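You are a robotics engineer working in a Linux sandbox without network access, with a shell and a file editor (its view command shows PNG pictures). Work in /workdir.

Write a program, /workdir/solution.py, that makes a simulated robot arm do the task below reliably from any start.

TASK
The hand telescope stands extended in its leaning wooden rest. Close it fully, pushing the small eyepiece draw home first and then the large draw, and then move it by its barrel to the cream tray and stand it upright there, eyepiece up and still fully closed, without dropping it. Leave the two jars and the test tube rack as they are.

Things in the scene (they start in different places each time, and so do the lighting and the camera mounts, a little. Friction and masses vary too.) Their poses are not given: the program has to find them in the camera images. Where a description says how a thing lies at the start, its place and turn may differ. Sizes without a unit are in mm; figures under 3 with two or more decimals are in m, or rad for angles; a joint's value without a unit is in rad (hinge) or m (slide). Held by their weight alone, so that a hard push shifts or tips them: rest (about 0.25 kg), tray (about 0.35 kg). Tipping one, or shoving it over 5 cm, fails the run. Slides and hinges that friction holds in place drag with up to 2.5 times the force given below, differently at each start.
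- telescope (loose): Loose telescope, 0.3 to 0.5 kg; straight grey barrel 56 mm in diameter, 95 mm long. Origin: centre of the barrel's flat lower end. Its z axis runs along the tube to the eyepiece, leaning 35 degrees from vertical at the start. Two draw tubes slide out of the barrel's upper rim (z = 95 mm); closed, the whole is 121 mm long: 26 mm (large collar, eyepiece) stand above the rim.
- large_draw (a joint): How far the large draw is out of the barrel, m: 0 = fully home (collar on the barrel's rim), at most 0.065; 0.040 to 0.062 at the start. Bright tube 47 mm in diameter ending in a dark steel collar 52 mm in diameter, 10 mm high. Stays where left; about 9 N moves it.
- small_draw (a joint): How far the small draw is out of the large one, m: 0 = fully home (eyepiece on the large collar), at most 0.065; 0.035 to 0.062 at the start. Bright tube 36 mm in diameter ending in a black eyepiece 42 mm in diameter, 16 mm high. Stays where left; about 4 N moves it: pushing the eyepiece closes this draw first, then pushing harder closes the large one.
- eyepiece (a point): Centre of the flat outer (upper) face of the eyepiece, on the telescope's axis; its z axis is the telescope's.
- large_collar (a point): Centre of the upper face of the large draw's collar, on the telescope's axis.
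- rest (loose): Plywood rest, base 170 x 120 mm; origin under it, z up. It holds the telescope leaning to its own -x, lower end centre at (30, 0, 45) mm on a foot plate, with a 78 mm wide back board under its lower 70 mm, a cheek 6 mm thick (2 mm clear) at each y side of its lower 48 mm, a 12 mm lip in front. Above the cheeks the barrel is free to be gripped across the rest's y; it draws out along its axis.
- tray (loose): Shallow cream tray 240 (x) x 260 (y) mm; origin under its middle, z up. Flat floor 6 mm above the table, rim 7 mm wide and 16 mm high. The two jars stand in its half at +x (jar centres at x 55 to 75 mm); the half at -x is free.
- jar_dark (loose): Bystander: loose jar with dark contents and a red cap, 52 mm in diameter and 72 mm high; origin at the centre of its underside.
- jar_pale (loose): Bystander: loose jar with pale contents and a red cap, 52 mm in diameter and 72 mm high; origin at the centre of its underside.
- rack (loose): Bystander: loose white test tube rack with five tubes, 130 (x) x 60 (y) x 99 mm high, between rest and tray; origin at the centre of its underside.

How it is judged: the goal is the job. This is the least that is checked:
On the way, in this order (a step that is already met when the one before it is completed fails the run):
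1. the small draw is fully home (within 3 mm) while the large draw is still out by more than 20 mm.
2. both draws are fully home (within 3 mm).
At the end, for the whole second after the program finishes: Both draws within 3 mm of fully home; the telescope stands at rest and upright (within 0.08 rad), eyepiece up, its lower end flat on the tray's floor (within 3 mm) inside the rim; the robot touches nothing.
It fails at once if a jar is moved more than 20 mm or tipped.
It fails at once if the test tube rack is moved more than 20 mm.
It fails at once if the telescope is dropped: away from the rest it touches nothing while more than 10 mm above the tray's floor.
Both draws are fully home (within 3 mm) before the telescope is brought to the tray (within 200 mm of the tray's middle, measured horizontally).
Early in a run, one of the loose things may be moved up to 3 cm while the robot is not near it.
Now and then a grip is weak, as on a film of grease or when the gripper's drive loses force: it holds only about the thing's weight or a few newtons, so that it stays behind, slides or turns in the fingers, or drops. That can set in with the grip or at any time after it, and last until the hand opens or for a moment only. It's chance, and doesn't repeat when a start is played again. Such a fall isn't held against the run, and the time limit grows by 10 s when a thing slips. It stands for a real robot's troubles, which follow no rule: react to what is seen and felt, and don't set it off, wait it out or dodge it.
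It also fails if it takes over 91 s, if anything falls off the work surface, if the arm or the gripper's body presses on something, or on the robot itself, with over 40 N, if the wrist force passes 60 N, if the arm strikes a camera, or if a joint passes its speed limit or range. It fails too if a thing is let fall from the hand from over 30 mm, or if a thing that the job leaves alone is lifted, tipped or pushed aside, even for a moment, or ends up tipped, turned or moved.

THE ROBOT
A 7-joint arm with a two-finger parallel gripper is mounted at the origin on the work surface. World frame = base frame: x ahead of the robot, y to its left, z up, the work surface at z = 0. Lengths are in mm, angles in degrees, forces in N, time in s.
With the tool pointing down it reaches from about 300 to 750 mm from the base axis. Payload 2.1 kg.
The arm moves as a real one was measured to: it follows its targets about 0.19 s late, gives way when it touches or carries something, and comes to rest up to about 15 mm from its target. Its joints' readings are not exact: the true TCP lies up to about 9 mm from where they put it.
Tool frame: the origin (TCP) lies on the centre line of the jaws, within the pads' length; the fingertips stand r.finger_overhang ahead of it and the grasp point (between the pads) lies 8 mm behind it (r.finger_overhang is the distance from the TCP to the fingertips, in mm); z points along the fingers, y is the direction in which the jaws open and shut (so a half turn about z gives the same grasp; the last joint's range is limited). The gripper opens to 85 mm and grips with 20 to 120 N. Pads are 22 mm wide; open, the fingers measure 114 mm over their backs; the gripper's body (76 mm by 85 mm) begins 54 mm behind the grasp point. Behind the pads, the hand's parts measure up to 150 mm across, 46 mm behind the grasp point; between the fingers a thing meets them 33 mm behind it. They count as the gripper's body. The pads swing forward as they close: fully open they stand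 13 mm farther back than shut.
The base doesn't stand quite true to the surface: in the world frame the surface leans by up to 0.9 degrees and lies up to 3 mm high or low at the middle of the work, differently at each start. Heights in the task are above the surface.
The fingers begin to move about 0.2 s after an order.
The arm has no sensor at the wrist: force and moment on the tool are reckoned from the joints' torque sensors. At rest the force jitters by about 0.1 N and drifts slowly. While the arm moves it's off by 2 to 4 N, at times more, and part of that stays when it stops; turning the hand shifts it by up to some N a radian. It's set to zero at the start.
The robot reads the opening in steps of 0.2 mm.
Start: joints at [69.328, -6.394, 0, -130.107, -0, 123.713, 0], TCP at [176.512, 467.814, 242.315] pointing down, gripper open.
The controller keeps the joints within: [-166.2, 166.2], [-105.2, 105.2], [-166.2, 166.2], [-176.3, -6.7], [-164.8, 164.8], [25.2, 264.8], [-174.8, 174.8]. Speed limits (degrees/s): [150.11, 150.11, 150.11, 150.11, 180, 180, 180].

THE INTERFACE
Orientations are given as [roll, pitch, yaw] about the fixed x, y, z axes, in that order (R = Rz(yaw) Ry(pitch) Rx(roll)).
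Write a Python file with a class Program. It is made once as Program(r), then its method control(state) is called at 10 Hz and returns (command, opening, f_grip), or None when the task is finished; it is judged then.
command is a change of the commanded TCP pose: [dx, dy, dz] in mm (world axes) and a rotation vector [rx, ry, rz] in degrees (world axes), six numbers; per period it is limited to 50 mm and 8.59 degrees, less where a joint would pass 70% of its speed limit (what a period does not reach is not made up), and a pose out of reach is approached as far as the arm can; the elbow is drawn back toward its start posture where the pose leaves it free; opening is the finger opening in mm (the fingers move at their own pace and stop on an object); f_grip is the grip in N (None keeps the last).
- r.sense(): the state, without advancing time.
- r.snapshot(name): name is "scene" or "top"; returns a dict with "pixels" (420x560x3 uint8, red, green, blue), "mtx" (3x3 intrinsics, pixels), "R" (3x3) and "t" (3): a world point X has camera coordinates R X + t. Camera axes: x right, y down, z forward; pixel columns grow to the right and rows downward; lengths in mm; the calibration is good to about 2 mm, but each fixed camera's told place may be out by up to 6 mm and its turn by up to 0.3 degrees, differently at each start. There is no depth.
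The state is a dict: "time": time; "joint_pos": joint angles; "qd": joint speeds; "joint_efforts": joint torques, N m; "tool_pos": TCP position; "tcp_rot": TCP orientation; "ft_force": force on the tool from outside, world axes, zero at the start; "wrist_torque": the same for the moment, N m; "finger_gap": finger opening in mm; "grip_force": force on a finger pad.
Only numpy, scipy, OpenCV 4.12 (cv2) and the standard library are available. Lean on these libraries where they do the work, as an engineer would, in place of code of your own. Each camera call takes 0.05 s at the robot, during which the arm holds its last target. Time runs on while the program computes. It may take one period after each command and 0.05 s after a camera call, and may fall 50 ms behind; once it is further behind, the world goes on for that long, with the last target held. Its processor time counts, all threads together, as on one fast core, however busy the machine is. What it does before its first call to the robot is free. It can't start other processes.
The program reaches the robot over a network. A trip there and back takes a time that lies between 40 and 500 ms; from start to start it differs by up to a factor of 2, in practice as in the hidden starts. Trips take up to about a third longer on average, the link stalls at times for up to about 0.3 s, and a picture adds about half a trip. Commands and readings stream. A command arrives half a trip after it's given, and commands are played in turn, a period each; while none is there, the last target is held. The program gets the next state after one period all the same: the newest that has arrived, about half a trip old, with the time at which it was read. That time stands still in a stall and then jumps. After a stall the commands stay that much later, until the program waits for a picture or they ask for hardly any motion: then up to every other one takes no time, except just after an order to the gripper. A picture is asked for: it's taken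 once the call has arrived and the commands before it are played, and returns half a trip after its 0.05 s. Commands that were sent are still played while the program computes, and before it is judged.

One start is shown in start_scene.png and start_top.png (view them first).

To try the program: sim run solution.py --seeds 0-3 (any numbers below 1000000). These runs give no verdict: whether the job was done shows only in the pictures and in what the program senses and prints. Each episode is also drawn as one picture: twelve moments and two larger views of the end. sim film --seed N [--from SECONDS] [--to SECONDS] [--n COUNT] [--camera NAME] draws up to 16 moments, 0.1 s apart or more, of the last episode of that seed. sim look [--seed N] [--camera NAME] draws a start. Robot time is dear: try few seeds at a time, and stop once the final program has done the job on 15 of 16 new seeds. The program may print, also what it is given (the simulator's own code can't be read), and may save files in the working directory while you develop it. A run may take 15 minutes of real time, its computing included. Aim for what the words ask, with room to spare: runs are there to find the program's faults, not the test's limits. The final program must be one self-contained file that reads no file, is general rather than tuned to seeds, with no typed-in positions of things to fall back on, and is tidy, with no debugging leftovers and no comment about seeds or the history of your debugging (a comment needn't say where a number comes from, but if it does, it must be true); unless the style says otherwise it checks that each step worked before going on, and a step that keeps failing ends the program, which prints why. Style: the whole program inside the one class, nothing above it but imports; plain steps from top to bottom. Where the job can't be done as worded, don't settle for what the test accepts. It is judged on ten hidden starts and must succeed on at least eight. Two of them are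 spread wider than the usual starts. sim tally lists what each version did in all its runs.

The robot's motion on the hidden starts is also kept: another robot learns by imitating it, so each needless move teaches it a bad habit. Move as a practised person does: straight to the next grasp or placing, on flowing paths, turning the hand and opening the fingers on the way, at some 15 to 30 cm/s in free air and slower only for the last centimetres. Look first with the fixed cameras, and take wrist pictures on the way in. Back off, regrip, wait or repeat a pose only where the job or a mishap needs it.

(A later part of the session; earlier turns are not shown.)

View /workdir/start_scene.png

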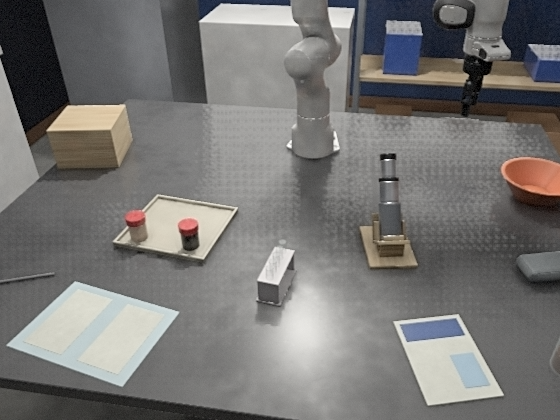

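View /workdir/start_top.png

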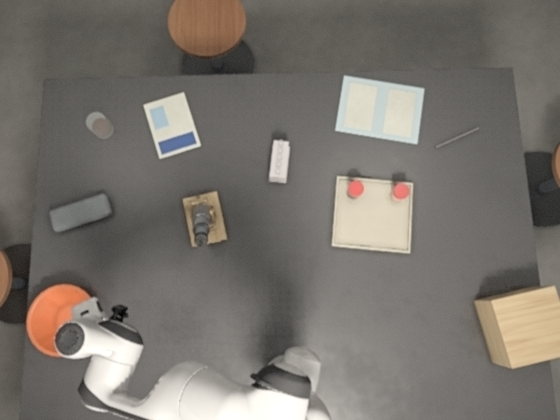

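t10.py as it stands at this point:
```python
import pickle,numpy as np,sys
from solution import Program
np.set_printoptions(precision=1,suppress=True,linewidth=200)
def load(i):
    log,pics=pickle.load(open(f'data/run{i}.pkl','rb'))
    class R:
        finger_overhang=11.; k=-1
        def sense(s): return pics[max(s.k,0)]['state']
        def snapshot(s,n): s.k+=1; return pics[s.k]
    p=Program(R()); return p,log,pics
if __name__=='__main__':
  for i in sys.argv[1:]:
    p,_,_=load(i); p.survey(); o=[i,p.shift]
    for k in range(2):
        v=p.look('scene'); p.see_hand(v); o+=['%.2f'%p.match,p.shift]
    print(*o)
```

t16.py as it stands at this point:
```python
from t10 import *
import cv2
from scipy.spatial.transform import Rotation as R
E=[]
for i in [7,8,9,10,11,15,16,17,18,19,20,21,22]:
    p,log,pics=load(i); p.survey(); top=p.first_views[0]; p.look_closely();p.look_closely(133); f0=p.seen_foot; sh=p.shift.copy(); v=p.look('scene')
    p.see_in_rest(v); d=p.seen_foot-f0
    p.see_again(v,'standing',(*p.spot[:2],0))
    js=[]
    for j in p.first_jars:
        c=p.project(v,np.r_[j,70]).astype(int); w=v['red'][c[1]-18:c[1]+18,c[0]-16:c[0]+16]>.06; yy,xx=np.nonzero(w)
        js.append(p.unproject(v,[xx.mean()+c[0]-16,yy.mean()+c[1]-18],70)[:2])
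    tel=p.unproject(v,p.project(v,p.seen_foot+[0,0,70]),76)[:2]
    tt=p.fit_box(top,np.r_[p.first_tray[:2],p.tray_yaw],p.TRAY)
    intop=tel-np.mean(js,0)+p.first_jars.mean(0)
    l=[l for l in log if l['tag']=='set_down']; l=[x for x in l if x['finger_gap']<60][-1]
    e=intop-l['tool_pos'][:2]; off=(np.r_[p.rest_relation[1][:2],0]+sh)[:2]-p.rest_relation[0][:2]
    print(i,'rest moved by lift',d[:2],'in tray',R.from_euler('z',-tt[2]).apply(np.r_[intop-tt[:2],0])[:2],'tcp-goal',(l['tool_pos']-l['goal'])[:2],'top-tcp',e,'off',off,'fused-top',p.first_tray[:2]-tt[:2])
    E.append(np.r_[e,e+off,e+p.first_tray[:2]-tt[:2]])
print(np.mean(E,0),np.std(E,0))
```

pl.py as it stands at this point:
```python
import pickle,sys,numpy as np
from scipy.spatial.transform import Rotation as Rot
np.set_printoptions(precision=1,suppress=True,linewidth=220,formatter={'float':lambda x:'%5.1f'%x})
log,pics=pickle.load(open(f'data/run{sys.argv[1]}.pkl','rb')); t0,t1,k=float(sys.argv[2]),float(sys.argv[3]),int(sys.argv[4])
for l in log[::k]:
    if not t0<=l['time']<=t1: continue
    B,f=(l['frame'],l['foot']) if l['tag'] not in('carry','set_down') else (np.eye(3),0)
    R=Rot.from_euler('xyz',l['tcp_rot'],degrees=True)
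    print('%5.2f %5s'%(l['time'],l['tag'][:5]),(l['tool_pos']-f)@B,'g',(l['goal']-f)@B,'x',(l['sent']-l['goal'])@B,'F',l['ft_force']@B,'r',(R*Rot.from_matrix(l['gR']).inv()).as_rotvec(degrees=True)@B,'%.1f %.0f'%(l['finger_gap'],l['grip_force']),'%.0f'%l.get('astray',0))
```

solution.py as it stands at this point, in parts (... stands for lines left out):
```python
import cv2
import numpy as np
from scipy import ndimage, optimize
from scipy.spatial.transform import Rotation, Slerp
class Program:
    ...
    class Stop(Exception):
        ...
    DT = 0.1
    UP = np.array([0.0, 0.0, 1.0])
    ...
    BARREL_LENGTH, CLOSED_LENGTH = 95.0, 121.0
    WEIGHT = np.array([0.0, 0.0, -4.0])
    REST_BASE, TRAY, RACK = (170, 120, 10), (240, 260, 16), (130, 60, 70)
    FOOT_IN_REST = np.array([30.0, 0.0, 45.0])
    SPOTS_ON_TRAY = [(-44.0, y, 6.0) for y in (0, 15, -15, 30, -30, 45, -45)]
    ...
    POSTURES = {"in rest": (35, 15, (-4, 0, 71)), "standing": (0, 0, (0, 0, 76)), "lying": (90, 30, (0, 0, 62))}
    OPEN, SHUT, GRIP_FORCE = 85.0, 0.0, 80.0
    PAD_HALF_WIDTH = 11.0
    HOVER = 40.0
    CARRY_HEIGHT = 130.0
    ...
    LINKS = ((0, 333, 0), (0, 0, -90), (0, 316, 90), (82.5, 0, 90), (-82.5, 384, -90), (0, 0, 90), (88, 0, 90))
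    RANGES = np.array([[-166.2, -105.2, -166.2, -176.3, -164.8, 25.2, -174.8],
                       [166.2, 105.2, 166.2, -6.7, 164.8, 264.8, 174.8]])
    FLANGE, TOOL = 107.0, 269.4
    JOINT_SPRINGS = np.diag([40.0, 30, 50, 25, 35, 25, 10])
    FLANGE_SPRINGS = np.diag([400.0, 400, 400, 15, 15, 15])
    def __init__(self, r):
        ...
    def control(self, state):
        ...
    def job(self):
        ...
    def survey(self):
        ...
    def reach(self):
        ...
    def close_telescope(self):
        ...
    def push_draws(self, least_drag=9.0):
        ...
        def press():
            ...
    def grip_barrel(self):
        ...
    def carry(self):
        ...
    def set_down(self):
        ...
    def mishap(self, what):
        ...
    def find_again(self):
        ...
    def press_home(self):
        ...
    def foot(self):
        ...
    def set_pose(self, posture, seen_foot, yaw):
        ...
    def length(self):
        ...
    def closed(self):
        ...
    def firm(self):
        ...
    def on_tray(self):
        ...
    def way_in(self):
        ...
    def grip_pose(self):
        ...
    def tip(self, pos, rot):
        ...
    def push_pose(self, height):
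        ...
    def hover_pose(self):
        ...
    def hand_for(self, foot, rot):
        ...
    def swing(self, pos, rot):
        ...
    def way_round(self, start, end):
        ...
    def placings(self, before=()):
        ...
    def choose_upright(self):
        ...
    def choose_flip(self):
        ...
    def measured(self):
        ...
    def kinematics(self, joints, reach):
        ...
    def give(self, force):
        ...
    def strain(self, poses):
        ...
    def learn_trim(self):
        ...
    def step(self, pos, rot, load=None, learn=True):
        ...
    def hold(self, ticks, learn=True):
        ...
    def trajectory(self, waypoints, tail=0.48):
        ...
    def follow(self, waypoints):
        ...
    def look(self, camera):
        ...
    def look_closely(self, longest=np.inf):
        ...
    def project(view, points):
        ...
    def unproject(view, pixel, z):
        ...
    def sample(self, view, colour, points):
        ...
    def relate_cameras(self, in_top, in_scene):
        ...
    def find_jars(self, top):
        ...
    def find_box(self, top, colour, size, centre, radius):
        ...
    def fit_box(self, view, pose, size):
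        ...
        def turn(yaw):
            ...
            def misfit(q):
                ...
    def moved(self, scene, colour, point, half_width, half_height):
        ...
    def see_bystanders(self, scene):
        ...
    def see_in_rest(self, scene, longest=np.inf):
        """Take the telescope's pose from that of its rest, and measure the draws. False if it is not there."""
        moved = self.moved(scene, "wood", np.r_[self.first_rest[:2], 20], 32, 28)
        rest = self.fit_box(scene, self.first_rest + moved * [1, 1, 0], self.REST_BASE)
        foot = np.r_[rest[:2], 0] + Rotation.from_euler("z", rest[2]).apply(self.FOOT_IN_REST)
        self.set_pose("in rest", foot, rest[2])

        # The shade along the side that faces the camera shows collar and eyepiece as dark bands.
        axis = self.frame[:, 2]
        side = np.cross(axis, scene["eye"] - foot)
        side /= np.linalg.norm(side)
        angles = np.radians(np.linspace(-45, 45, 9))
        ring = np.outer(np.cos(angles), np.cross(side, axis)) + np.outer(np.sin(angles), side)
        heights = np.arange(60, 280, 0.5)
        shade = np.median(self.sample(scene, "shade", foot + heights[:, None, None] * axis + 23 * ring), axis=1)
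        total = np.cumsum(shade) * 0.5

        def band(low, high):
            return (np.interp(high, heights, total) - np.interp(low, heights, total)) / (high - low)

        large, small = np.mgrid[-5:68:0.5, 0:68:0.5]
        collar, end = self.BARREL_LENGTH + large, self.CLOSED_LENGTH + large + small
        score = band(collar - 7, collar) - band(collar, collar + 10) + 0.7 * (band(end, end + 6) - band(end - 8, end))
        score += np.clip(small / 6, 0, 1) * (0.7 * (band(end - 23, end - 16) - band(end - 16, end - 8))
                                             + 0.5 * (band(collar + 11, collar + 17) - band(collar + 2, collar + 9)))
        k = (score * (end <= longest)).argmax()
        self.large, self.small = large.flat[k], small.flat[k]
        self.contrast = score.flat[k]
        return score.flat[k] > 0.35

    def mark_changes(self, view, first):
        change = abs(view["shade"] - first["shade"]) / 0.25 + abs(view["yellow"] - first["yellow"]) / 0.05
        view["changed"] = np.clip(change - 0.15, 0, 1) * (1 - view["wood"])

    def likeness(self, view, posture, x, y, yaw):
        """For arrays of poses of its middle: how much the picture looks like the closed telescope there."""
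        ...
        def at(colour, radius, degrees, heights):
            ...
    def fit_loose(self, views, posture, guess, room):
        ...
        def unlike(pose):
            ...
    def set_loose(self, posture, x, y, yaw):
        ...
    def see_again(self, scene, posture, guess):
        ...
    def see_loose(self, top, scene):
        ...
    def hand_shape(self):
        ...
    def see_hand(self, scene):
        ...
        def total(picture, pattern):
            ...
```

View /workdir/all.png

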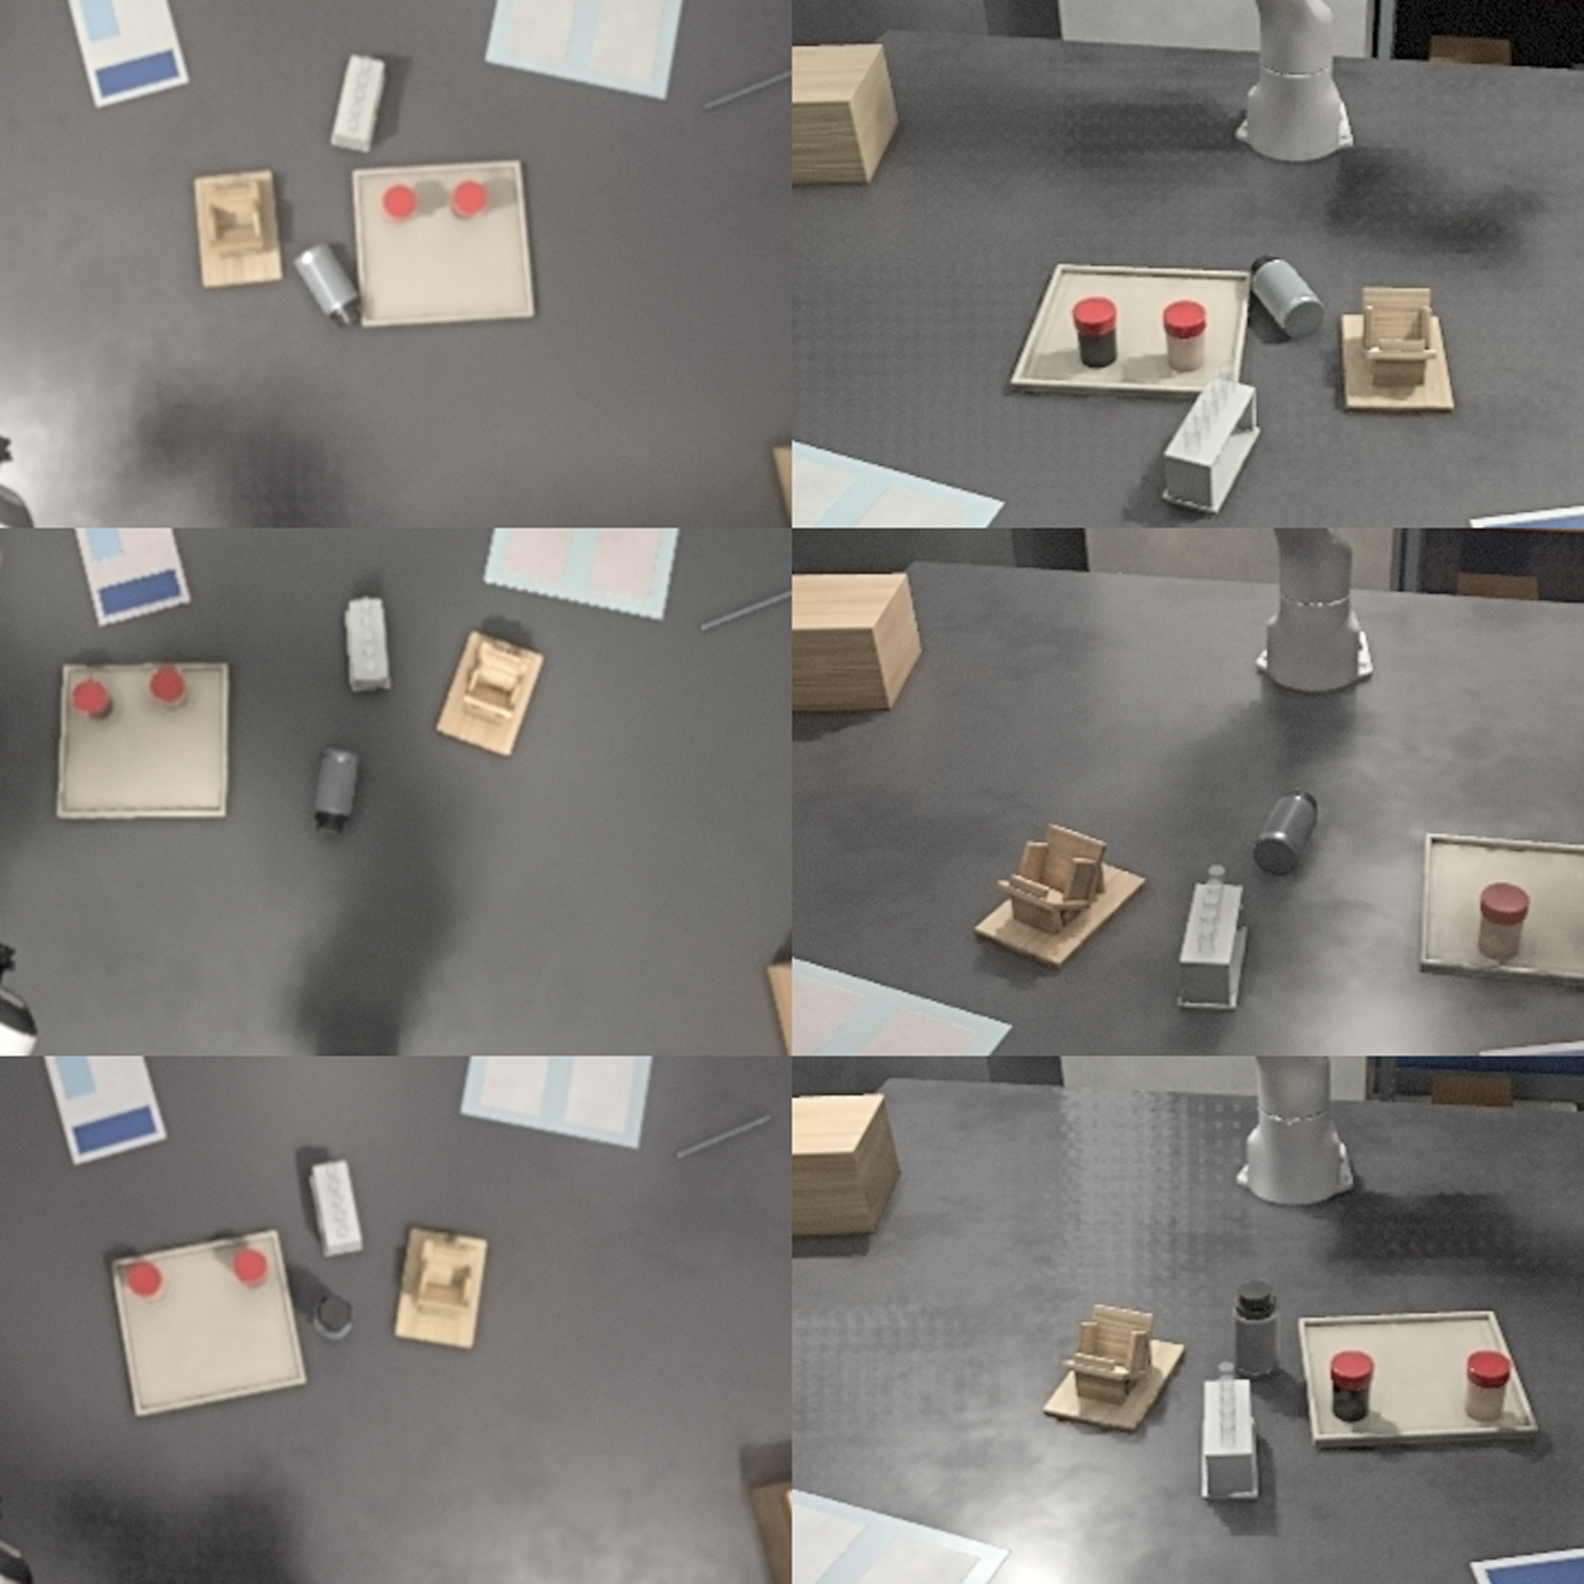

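```bash
cd /workdir && cat > t16.py <<'E'
from t10 import *
import cv2
rows=[]
for i in sys.argv[1:]:
    p,log,pics=load(i); p.survey()
    for k in [j for j,q in enumerate(pics) if q['name']=='top'][1:3]:
        p.r.k=k-1; t,s=p.look('top'),p.look('scene')
        try: p.see_loose(t,s); print(i,p.posture,p.foot,round(p.yaw,2),p.shift)
        except p.Stop as e: print(i,e)
        print('   ',[(round(float(f[0]),2),f[2][0],f[1].round(1).tolist()) for f in sorted(p.fits,key=lambda f:-f[0])])
        row=[]
        for v,first in zip((t,s),p.first_views):
            c=p.project(v,p.seen_foot+60*p.frame[:,2]); Z=3
            ims=[first['pixels'],v['pixels'],np.uint8(255*np.dstack([v['changed']]*3))]
            for n,im in enumerate(ims):
                im=cv2.resize(im,None,fx=Z,fy=Z,interpolation=cv2.INTER_CUBIC)
                if n==1:
                    a,b=(p.project(v,p.seen_foot+h*p.frame[:,2])*Z+1 for h in (0,121))
                    cv2.arrowedLine(im,tuple(np.int32(a)),tuple(np.int32(b)),(0,255,0),1)
                row.append(cv2.getRectSubPix(im,(270,240),tuple(c*Z)))
        rows.append(np.hstack(row))
cv2.imwrite('all.png',np.vstack(rows)[:,:,::-1])
E
python3 t16.py 12 13 14 17 18 20
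```

View /workdir/all.png

```text
12 lying [ 513.5 -101.4   29.2] -1.31 [-9.4  3.2 -1.8]
    [(1.52, 'l', [501.4, -47.8, -1.3]), (1.51, 'l', [499.8, -50.0, -1.2]), (0.74, 's', [496.0, 14.3, 0.0]), (0.73, 's', [537.7, -76.9, 0.0]), (0.68, 'l', [566.4, -65.0, -0.8]), (0.67, 's', [618.0, -113.6, 0.0])]
13 standing [467.3 198.5   4.6] 0.41 [8.5 0.4 1.6]
    [(1.58, 's', [469.3, 199.3, 0.0]), (0.96, 'l', [444.5, 199.6, 0.0]), (0.84, 'l', [466.3, 143.7, -1.4]), (0.68, 's', [467.5, 175.0, 0.0]), (0.64, 'l', [596.7, -175.9, 0.5]), (0.51, 's', [545.9, -210.4, 0.0])]
14 cannot find the fallen telescope within reach
    [(0.74, 'l', [443.8, -311.1, 0.2]), (0.64, 'l', [487.1, -395.8, 0.4]), (0.61, 'l', [353.4, -323.8, -3.1]), (0.57, 's', [390.9, -336.0, 0.0]), (0.52, 's', [480.4, -360.1, 0.0]), (0.36, 's', [352.4, -341.7, 0.0])]
14 cannot find the fallen telescope within reach
    [(0.74, 'l', [448.3, -310.4, 0.2]), (0.74, 'l', [448.5, -310.2, 0.2]), (0.64, 'l', [367.6, -320.3, -2.9]), (0.55, 's', [391.3, -335.9, 0.0]), (0.53, 's', [505.4, -269.0, 0.0]), (0.51, 's', [385.0, -332.7, 0.0])]
17 lying [421.1  31.5  28.8] -2.65 [-11.5   3.6  -2.2]
    [(1.3, 'l', [469.4, 64.2, -2.7]), (1.3, 'l', [469.4, 64.0, -2.7]), (1.17, 'l', [447.2, 53.9, 0.6]), (0.87, 's', [485.5, 74.8, 0.0]), (0.87, 's', [485.3, 74.9, 0.0]), (0.76, 's', [445.8, 54.7, 0.0])]
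17 lying [486.6 101.1  28.5] 0.61 [-13.7   3.4  -2.5]
    [(1.12, 'l', [434.0, 68.9, 0.7]), (1.06, 'l', [434.6, 64.8, 0.8]), (0.89, 'l', [460.4, 86.4, -2.7]), (0.79, 's', [476.6, 97.1, 0.0]), (0.79, 's', [476.5, 97.2, 0.0]), (0.71, 's', [489.4, 36.9, 0.0])]
18 cannot find the fallen telescope within reach
    [(1.03, 'l', [476.3, 40.6, -0.1]), (1.03, 'l', [476.4, 40.4, -0.1]), (0.83, 's', [436.1, 43.0, 0.0]), (0.76, 's', [517.9, 35.1, 0.0]), (0.53, 'l', [504.4, -235.5, 0.2]), (0.49, 's', [537.0, -205.3, 0.0])]
20 standing [500.4   8.1   4.7] 0.02 [ 8.7 -2.   1.7]
    [(1.14, 's', [492.1, 9.9, 0.0]), (0.97, 'l', [557.2, 46.3, 0.4]), (0.96, 'l', [556.2, 45.7, 0.4]), (0.88, 's', [550.0, 51.3, 0.0]), (0.84, 's', [581.9, -65.8, 0.0]), (0.69, 'l', [554.6, -14.7, -1.2])]
20 standing [499.8   7.8   4.6] 0.02 [ 8.1 -2.4  1.6]
    [(1.15, 's', [494.9, 9.7, 0.0]), (0.96, 'l', [556.9, 46.1, 0.4]), (0.96, 'l', [556.7, 46.1, 0.4]), (0.88, 's', [547.4, 51.1, 0.0]), (0.84, 's', [581.9, -66.1, 0.0]), (0.68, 'l', [555.9, -14.5, -1.2])]
```

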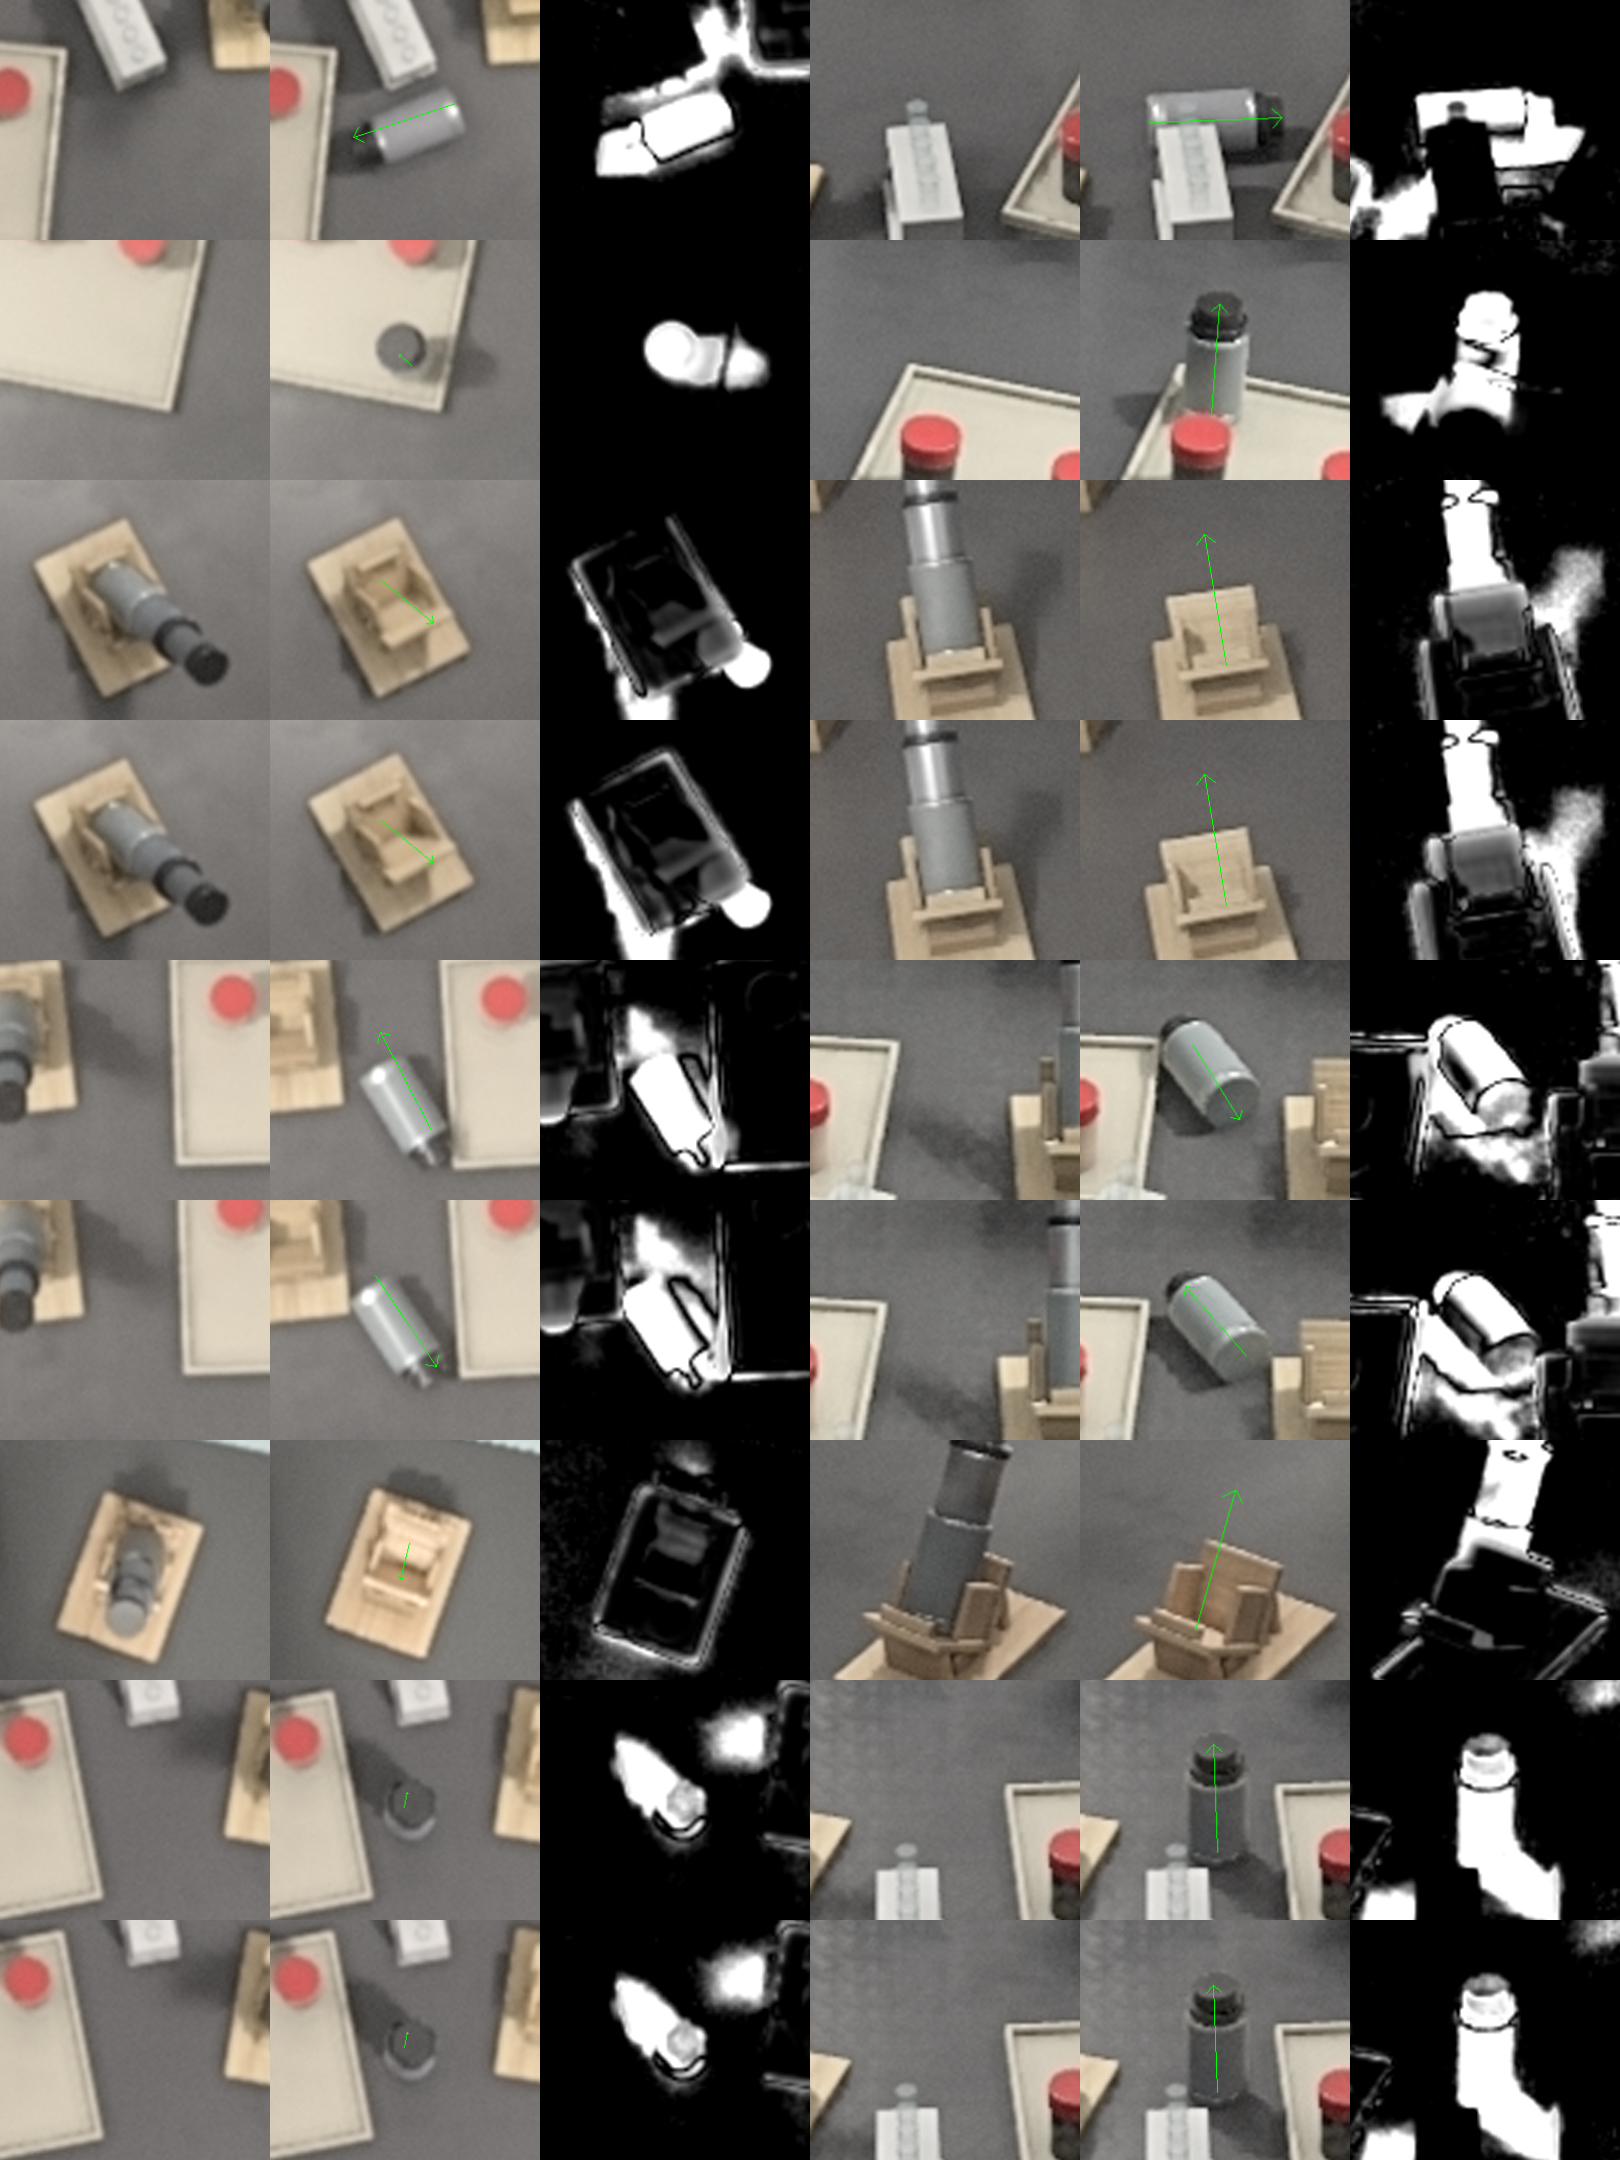

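```bash
cd /workdir && sim film --seed 17 --from 13.2 --to 15.6 --n 12 --camera scene; sed -i "s/ims=\[first\['pixels'\],v\['pixels'\],/ims=[np.uint8(255*np.dstack([np.clip(0.5+(first['yellow']-v['yellow'])\/0.08,0,1)]*3)),v['pixels'],/" t16.py; python3 t16.py 12 13 14 17 18 20 >/dev/null
```

View /workdir/all.png

```text
picture: /workdir/pics/part_6_17.png
```

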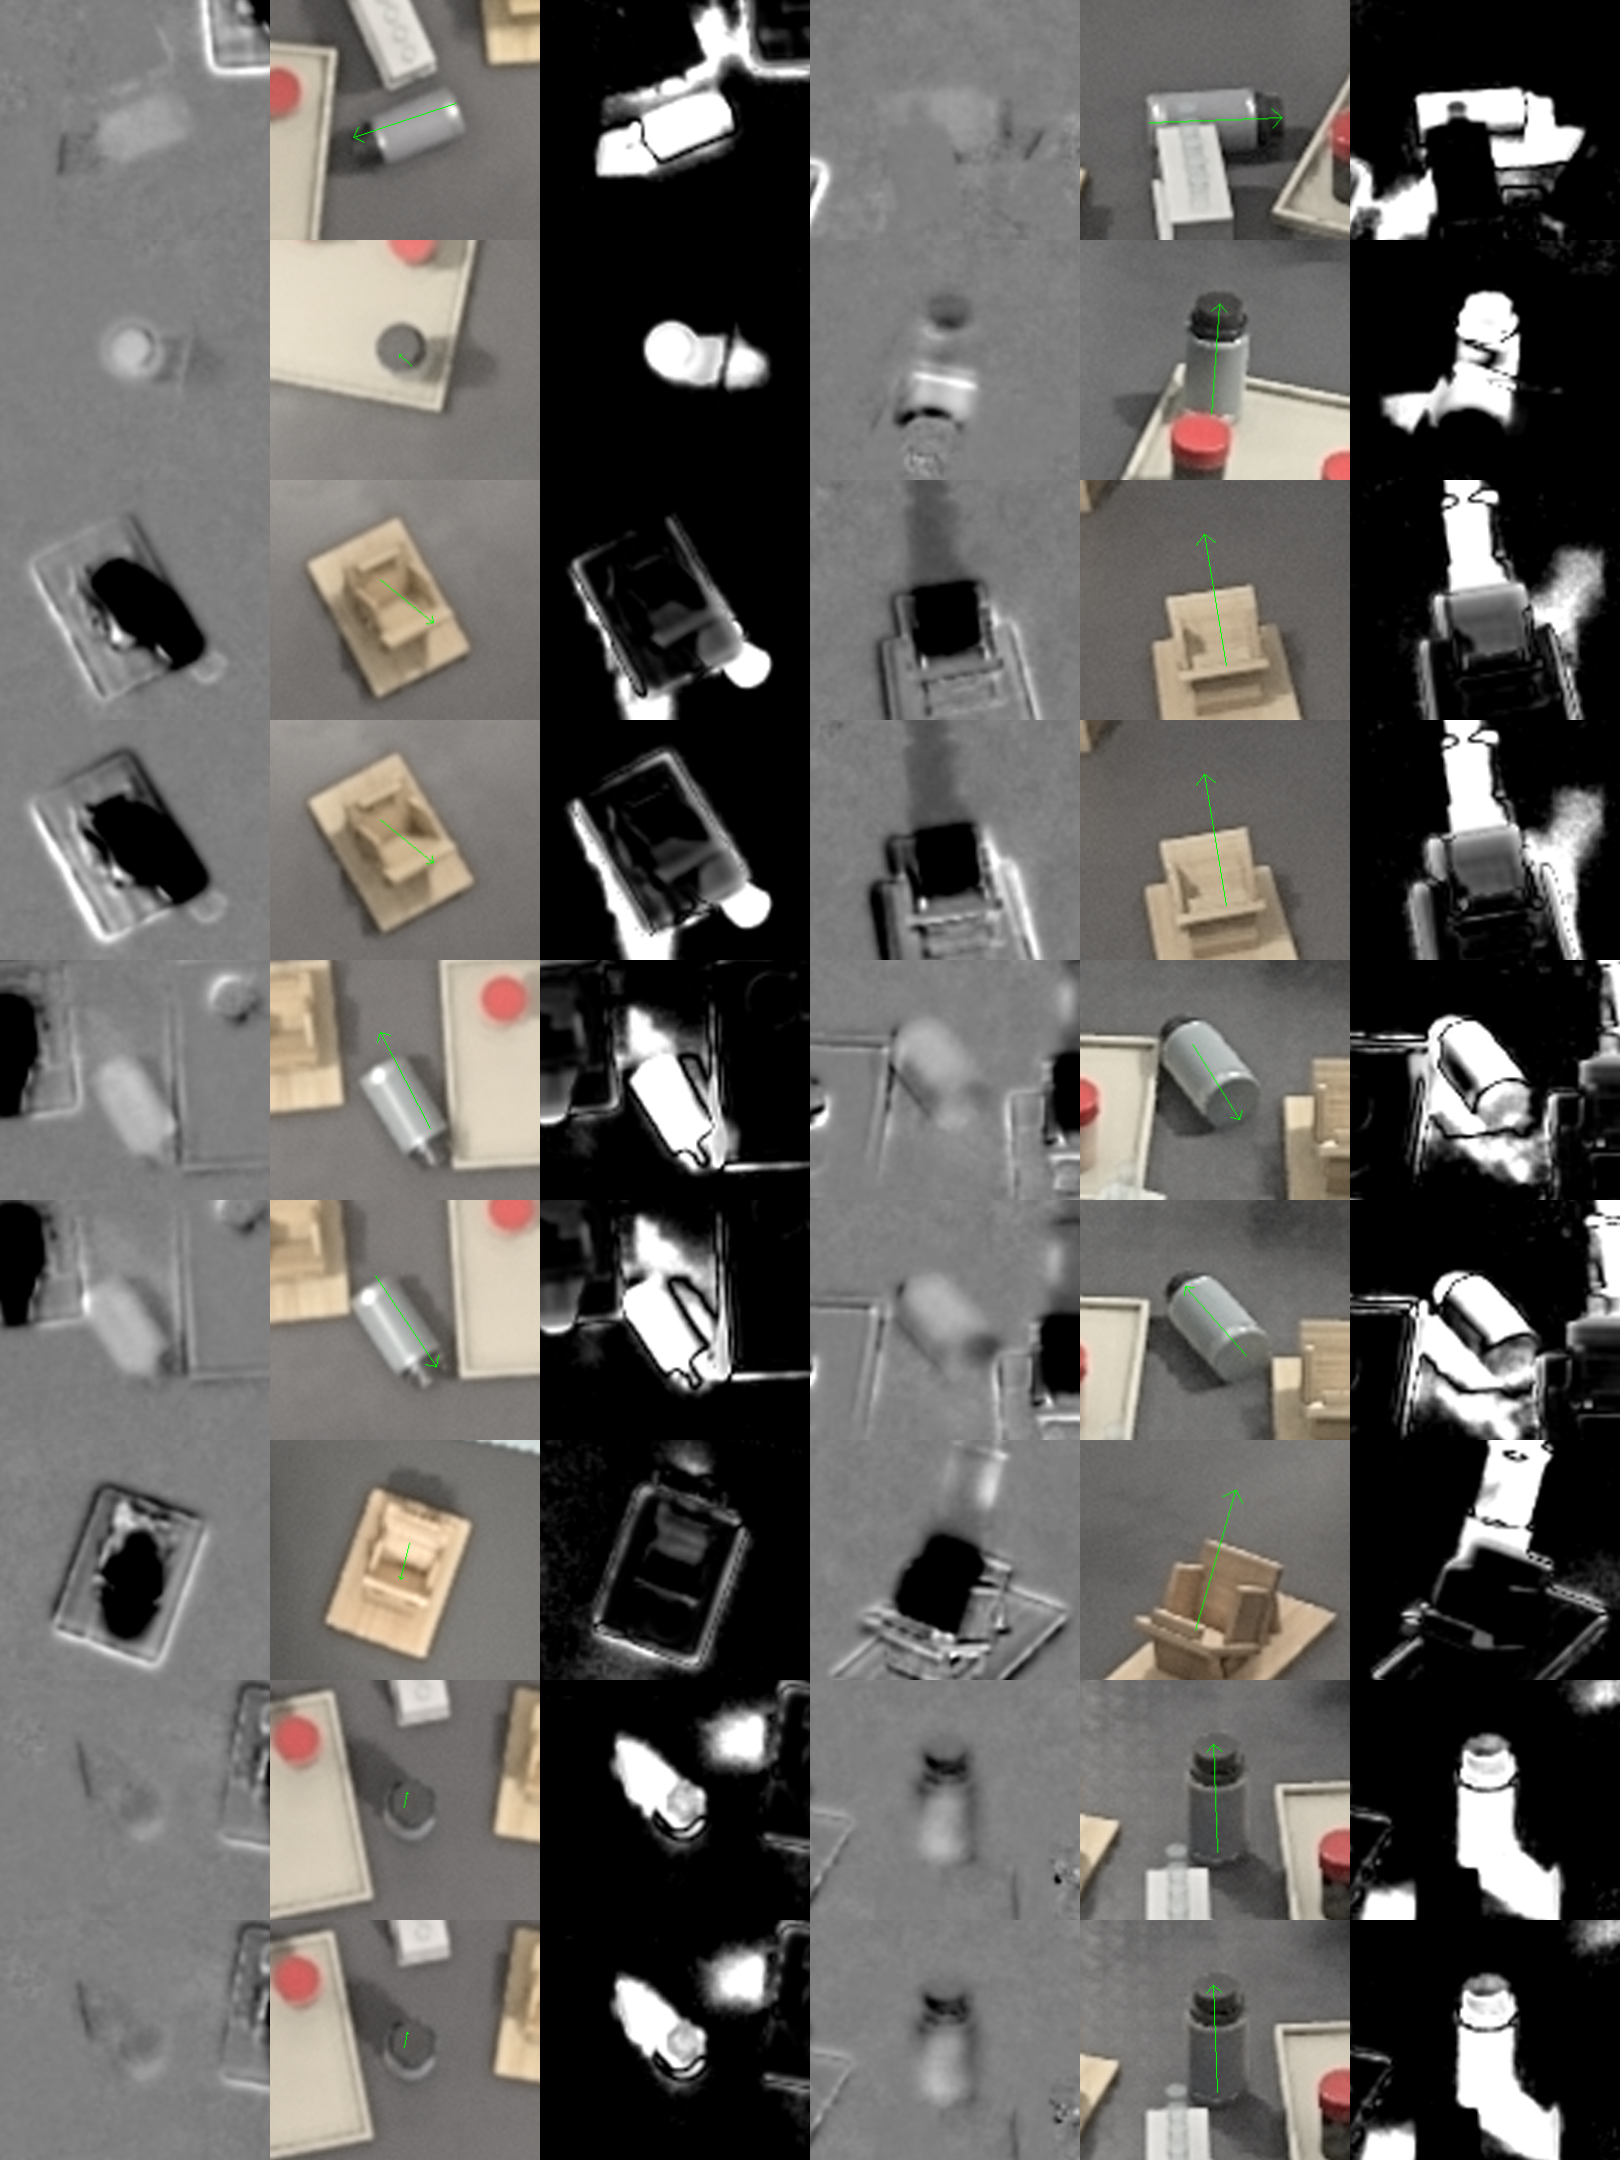

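View /workdir/pics/part_6_17.png

```bash
cd /workdir && python3 pl.py 17 12.4 15.2 1
```

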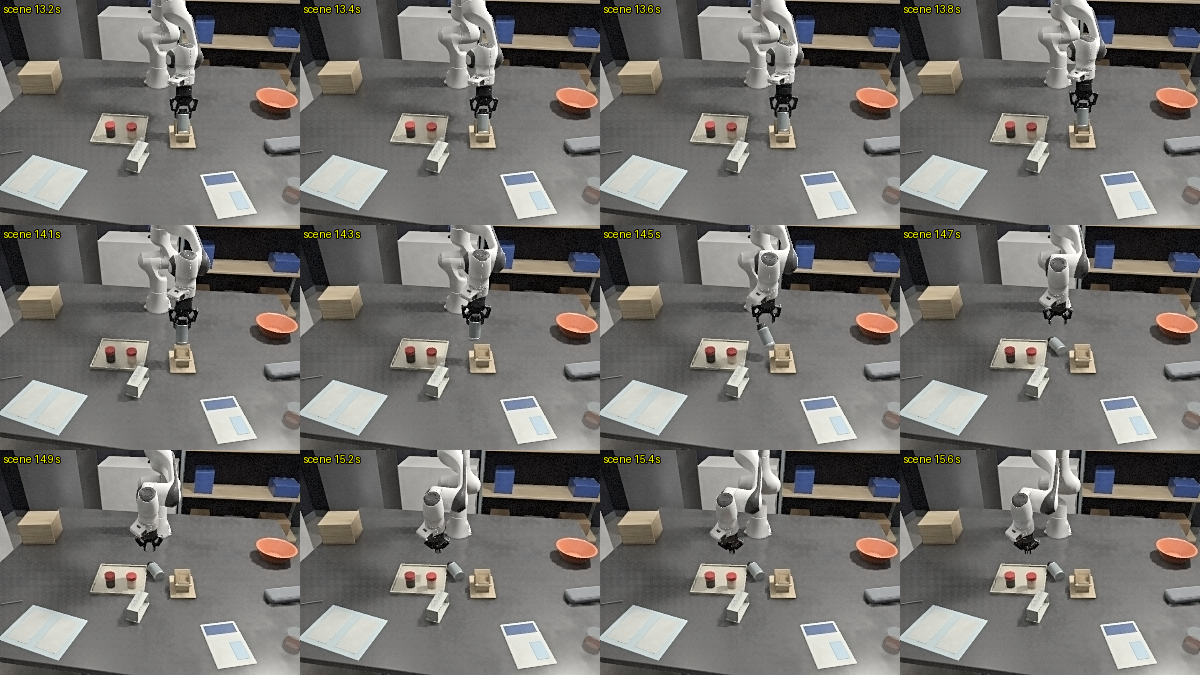

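```text
12.47 grip_ [ -3.2   1.0  74.5] g [ -4.0  -0.0  71.0] x [  3.9   0.4   0.2] F [  2.7  -3.3   5.9] r [  0.0  -0.1  -0.1] 61.1 3 3
12.58 carry [520.0 182.0 106.4] g [520.4 181.6 102.5] x [  7.5   2.3   9.9] F [  2.2  -0.9  -1.2] r [  0.1  -0.2  -0.1] 54.0 85 3
12.68 carry [520.0 182.0 106.3] g [519.1 181.5 104.3] x [  7.9   2.4   9.4] F [ -2.1  -2.3   6.6] r [  0.1  -0.2  -0.1] 54.0 86 2
12.76 carry [520.0 182.0 106.2] g [516.1 181.0 108.7] x [  8.2   2.5   9.1] F [ -2.1  -2.3   6.6] r [  0.1  -0.2  -0.1] 54.0 86 1
12.85 carry [520.0 182.0 106.3] g [511.7 180.4 115.2] x [  8.4   2.5   8.9] F [ -2.0  -2.3   6.6] r [  0.1  -0.2  -0.1] 54.0 86 1
12.98 carry [520.0 182.0 106.2] g [507.6 179.8 123.4] x [  8.5   2.6   8.8] F [ -2.1  -2.2   6.5] r [  0.1  -0.2  -0.1] 54.0 86 1
13.08 carry [520.1 182.1 106.4] g [505.8 179.5 134.0] x [  8.6   2.6   8.7] F [ -0.8  -1.9   2.8] r [  0.2  -0.8  -0.1] 54.0 86 1
13.18 carry [520.1 182.1 106.4] g [506.9 179.7 147.3] x [  8.5   2.5   8.4] F [ -0.7  -1.9   2.3] r [  0.7  -4.1  -0.1] 54.0 86 1
13.24 carry [520.1 182.1 106.4] g [509.9 180.1 162.4] x [  8.3   2.4   8.0] F [  0.1  -1.7   0.6] r [  1.1  -7.3  -0.0] 54.0 85 2
13.39 carry [520.2 182.1 106.7] g [512.4 179.1 177.1] x [  7.9   2.2   7.7] F [  1.5  -1.2  -3.9] r [  1.6 -10.6  -0.0] 54.0 85 2
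13.45 carry [520.3 182.2 107.5] g [511.9 172.9 188.6] x [  7.4   2.0   7.4] F [  1.2  -1.0  -3.8] r [  2.1 -13.9   0.0] 54.0 85 2
13.57 carry [520.0 181.7 112.7] g [507.3 159.0 195.3] x [  6.5   2.0   6.8] F [  1.7   0.4  -5.4] r [  2.8 -18.6   0.1] 54.0 85 4
13.69 carry [515.3 178.7 121.3] g [500.0 139.0 197.8] x [  5.6   2.5   6.3] F [  1.8  -0.7  -5.8] r [  2.9 -21.4  -0.0] 54.0 85 4
13.79 carry [513.0 176.9 134.4] g [493.0 116.8 197.0] x [  4.4   3.1   6.1] F [  0.9  -0.9  -5.7] r [  3.0 -23.4  -0.1] 54.0 85 5
13.88 carry [513.7 176.6 148.9] g [486.9  94.7 192.7] x [  3.5   3.5   6.5] F [  1.2  -0.9  -4.1] r [  3.2 -25.4  -0.0] 54.0 85 4
13.99 carry [515.1 175.7 169.5] g [481.2  73.1 185.4] x [  3.2   3.9   6.4] F [  1.7   1.6  -3.9] r [  3.1 -24.8   0.1] 54.0 85 2
14.08 carry [512.8 170.7 182.1] g [475.6  51.8 176.7] x [  3.5   4.5   6.7] F [  3.0   2.2  -3.7] r [  2.6 -21.6   0.2] 54.0 85 5
14.19 carry [505.9 156.6 192.2] g [470.7  30.4 167.7] x [  3.9   4.5   6.9] F [  2.1   1.0  -3.6] r [  1.9 -17.4   0.3] 54.0 85 4
14.28 carry [499.0 138.5 196.0] g [467.2   8.8 158.7] x [  4.0   4.3   6.8] F [  1.8   1.3  -3.3] r [  1.3 -13.9   0.3] 54.0 85 2
14.36 carry [493.4 121.4 196.6] g [465.4 -13.1 149.8] x [  3.9   4.2   6.6] F [  1.6   1.7   1.4] r [  0.8 -11.0   0.3] 61.3 0 1
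14.48 carry [486.3  92.0 195.4] g [465.4 -35.2 141.6] x [  3.5   4.2   6.0] F [  1.5   0.3   1.2] r [  0.4  -6.8   0.2] 62.1 0 4
14.59 carry [484.0  69.8 189.0] g [467.3 -57.7 135.6] x [  3.1   4.4   5.8] F [  1.6  -0.8   0.9] r [  0.4  -4.8   0.0] 62.1 0 7
14.68 carry [482.3  52.6 181.3] g [470.9 -79.8 132.2] x [  2.8   4.5   5.6] F [  2.0   1.3   1.3] r [  0.6  -3.7  -0.1] 62.1 0 8
14.77 carry [478.8  36.9 174.1] g [474.9 -97.8 129.1] x [  2.4   4.5   5.4] F [  2.1   0.2  -0.4] r [  0.9  -2.7  -0.3] 52.6 0 7
14.79 carry [477.6  32.1 172.0] g [477.6 -108.2 135.6] x [  2.1   4.6   5.3] F [  1.5   0.7  -1.0] r [  0.9  -2.4  -0.4] 48.9 0 6
14.96 find_ [-34.2 -175.4 161.2] g [-53.9 -280.6 146.7] x [  0.3   4.2  -2.1] F [  1.3   0.3  -0.3] r [  0.5  -1.0  -1.0] 23.8 0 6
15.09 find_ [-44.8 -204.0 156.7] g [-53.9 -280.6 146.7] x [  0.3   4.2  -2.1] F [  2.3  -0.7  -0.2] r [  0.5  -0.6  -1.2] 3.7 0 6
15.17 find_ [-49.5 -217.1 154.5] g [-53.9 -280.6 146.7] x [  0.3   4.2  -2.1] F [  2.0  -0.3  -0.4] r [  0.5  -0.4  -1.4] 0.0 0 6
```

```bash
cd /workdir && cp solution.py v2.py && python3 - <<'E'
s=open('solution.py').read()
old=s[s.index('        k = (score * (end <= longest)).argmax()'):s.index('    def mark_changes')]
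new='''        self.dbg = score.max(), (score * (end <= 133)).max(), bare
        k = (score - 0.6 * (end > longest + 12)).argmax()
        self.large, self.small = large.flat[k], small.flat[k]
        return score.flat[k] > 0.35 and bare < 0.5

'''
s=s.replace(old,new)
s=s.replace('''        total = np.cumsum(shade) * 0.5
''','''        total = np.cumsum(shade) * 0.5
        bare = np.median(self.sample(scene, "wood", foot + np.arange(25, 65, 5)[:, None, None] * axis + 14 * ring))
''')
open('solution.py','w').write(s)
E
cat > t17.py <<'E'
from t10 import *
for i in sys.argv[1:]:
    p,log,pics=load(i); p.survey(); print(i,end=': ')
    for k,q in enumerate(pics):
        if q['name']!='scene': continue
        p.r.k=k-1; s=p.look('scene'); p.see_in_rest(s)
        print('[%.0f L%.0f S%.0f %.2f %.2f b%.2f]'%(q['state']['time'],p.large,p.small,*p.dbg),end=' ')
    print()
E
python3 t17.py $(seq 7 26)
```

```text
7: [1 L56 S36 1.37 0.15 b0.00] [5 L56 S36 1.32 0.14 b0.00] [11 L2 S26 0.96 0.83 b0.00] [20 L-4 S30 0.13 0.12 b1.00] 
8: [1 L46 S42 1.44 0.30 b0.00] [4 L46 S42 1.54 0.22 b0.00] [10 L-1 S0 1.10 1.10 b0.00] [19 L15 S36 0.08 0.04 b0.14] 
9: [1 L60 S61 1.31 0.15 b0.00] [5 L60 S62 1.43 0.16 b0.00] [11 L-1 S0 1.06 1.06 b0.00] [21 L36 S68 0.12 0.02 b0.12] 
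10: [1 L47 S60 1.54 0.32 b0.00] [4 L47 S60 1.55 0.30 b0.00] [11 L-2 S0 1.06 1.06 b0.00] [20 L50 S68 0.05 0.02 b0.61] 
11: [0 L55 S46 1.60 0.12 b0.00] [4 L54 S47 1.81 0.08 b0.00] [10 L2 S0 1.12 1.12 b0.00] [18 L-5 S68 0.21 0.16 b1.00] 
12: [1 L60 S58 1.27 0.07 b0.00] [5 L60 S59 1.27 0.07 b0.00] [12 L0 S0 1.05 1.05 b0.00] [18 L52 S54 0.04 0.01 b0.89] [21 L16 S54 0.03 0.01 b0.90] [26 L17 S54 0.04 0.01 b0.90] [36 L48 S22 0.03 0.00 b0.89] [39 L16 S54 0.04 0.00 b0.89] [45 L53 S56 0.04 -0.00 b0.89] 
13: [1 L62 S50 1.49 0.21 b0.00] [5 L62 S50 1.53 0.19 b0.00] [11 L0 S0 1.15 1.15 b0.00] [19 L4 S20 0.02 0.01 b1.00] [23 L68 S41 0.04 0.00 b1.00] [26 L43 S66 0.06 -0.00 b1.00] [32 L60 S50 0.04 0.01 b1.00] 
14: [1 L51 S45 1.04 0.02 b0.00] [6 L51 S45 1.07 0.02 b0.00] [12 L0 S0 0.72 0.72 b0.00] [20 L68 S66 0.03 0.01 b0.66] [23 L20 S61 0.05 0.02 b0.67] [29 L46 S35 0.84 0.02 b0.67] [32 L21 S24 0.03 0.01 b0.68] [37 L64 S68 0.09 0.02 b0.68] [43 L65 S68 0.10 0.01 b0.67] [46 L50 S54 0.12 0.01 b0.66] [51 L50 S56 0.10 0.01 b0.67] [57 L50 S54 0.12 0.01 b0.67] [62 L24 S68 0.14 0.02 b0.66] [68 L44 S56 0.10 0.02 b0.67] 
15: [1 L50 S60 1.44 0.03 b0.00] [4 L50 S61 1.50 0.05 b0.00] [10 L1 S21 0.85 0.84 b0.00] [16 L0 S22 0.85 0.84 b0.00] [18 L0 S22 0.85 0.83 b0.00] [22 L0 S23 0.81 0.79 b0.00] [26 L57 S58 0.86 0.80 b0.00] [28 L1 S22 0.83 0.81 b0.00] [32 L1 S22 0.85 0.81 b0.00] [36 L0 S22 0.91 0.85 b0.00] [37 L1 S22 0.87 0.84 b0.00] [42 L1 S20 0.88 0.84 b0.00] [46 L1 S22 0.91 0.87 b0.00] 
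16: [1 L52 S46 1.56 0.20 b0.00] [5 L52 S46 1.53 0.20 b0.00] [11 L0 S0 1.20 1.20 b0.00] [17 L13 S56 0.73 0.64 b0.83] [19 L2 S2 0.85 0.85 b0.83] [24 L0 S4 1.06 1.06 b0.84] [25 L64 S32 1.04 0.90 b0.83] 
17: [1 L53 S46 1.61 0.01 b0.00] [4 L53 S46 1.70 0.01 b0.00] [10 L-0 S0 1.11 1.11 b0.00] [17 L56 S6 0.05 0.05 b0.20] [21 L4 S9 0.11 0.11 b0.21] [25 L68 S68 0.46 0.03 b0.22] [30 L46 S49 0.14 0.04 b0.23] [33 L4 S30 0.12 0.11 b0.21] [37 L24 S37 0.05 0.04 b0.22] [41 L58 S6 0.04 0.03 b0.23] [45 L3 S62 0.12 0.09 b0.23] [49 L59 S6 0.03 0.02 b0.24] [53 L24 S21 0.04 0.03 b0.22] [56 L-1 S66 0.12 0.09 b0.24] 
18: [1 L59 S34 1.62 0.22 b0.00] [5 L58 S34 1.78 0.22 b0.00] [11 L1 S0 1.29 1.29 b0.00] [18 L42 S68 0.03 0.00 b1.00] [22 L38 S54 0.05 -0.00 b1.00] 
19: [1 L60 S48 2.02 0.05 b0.00] [6 L59 S48 2.28 0.05 b0.00] [12 L2 S0 1.29 1.29 b0.00] [18 L1 S1 1.21 1.21 b0.00] [20 L1 S65 1.22 1.21 b0.00] [28 L2 S0 1.18 1.18 b0.00] [31 L2 S0 1.18 1.18 b0.00] [32 L2 S0 1.20 1.20 b0.00] [36 L2 S0 0.98 0.98 b0.00] [37 L2 S0 1.19 1.19 b0.00] [40 L2 S0 1.00 1.00 b0.00] 
20: [1 L54 S38 1.98 0.24 b0.00] [5 L54 S38 1.99 0.23 b0.00] [11 L1 S0 1.31 1.31 b0.00] [17 L6 S10 0.04 0.03 b1.00] [20 L28 S48 0.05 0.03 b1.00] [25 L6 S68 0.05 0.03 b1.00] [28 L6 S64 0.04 0.03 b1.00] [32 L28 S43 0.05 0.04 b1.00] [36 L6 S64 0.04 0.02 b1.00] [40 L6 S10 0.05 0.03 b1.00] [44 L6 S11 0.05 0.03 b1.00] [48 L6 S64 0.05 0.03 b1.00] [51 L6 S10 0.05 0.04 b1.00] [55 L51 S68 0.04 0.03 b1.00] 
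21: [0 L51 S35 1.21 0.17 b0.00] [4 L51 S34 1.19 0.16 b0.00] [9 L0 S0 0.83 0.83 b0.00] [18 L68 S40 0.04 0.01 b0.70] 
22: [1 L42 S48 0.89 0.12 b0.00] [6 L42 S49 0.87 0.12 b0.00] [11 L1 S0 0.56 0.56 b0.00] [20 L60 S44 0.05 0.02 b0.14] 
23: [1 L52 S57 1.20 0.02 b0.00] [4 L52 S57 1.28 0.03 b0.00] [10 L1 S0 0.81 0.81 b0.00] [19 L28 S49 0.07 0.00 b0.24] 
24: [1 L54 S44 1.41 0.02 b0.00] [5 L54 S44 1.52 0.03 b0.00] [11 L52 S37 0.89 0.89 b0.00] [20 L54 S0 0.03 0.01 b0.98] 
25: [1 L54 S50 1.45 0.07 b0.00] [3 L54 S50 1.50 0.07 b0.00] [9 L0 S0 0.97 0.97 b0.00] [19 L26 S48 0.05 0.03 b0.08] 
26: [1 L55 S58 2.27 0.23 b0.00] [4 L56 S58 2.40 0.16 b0.00] [11 L-1 S0 1.47 1.47 b0.00] [21 L16 S37 0.04 0.03 b0.33]
```

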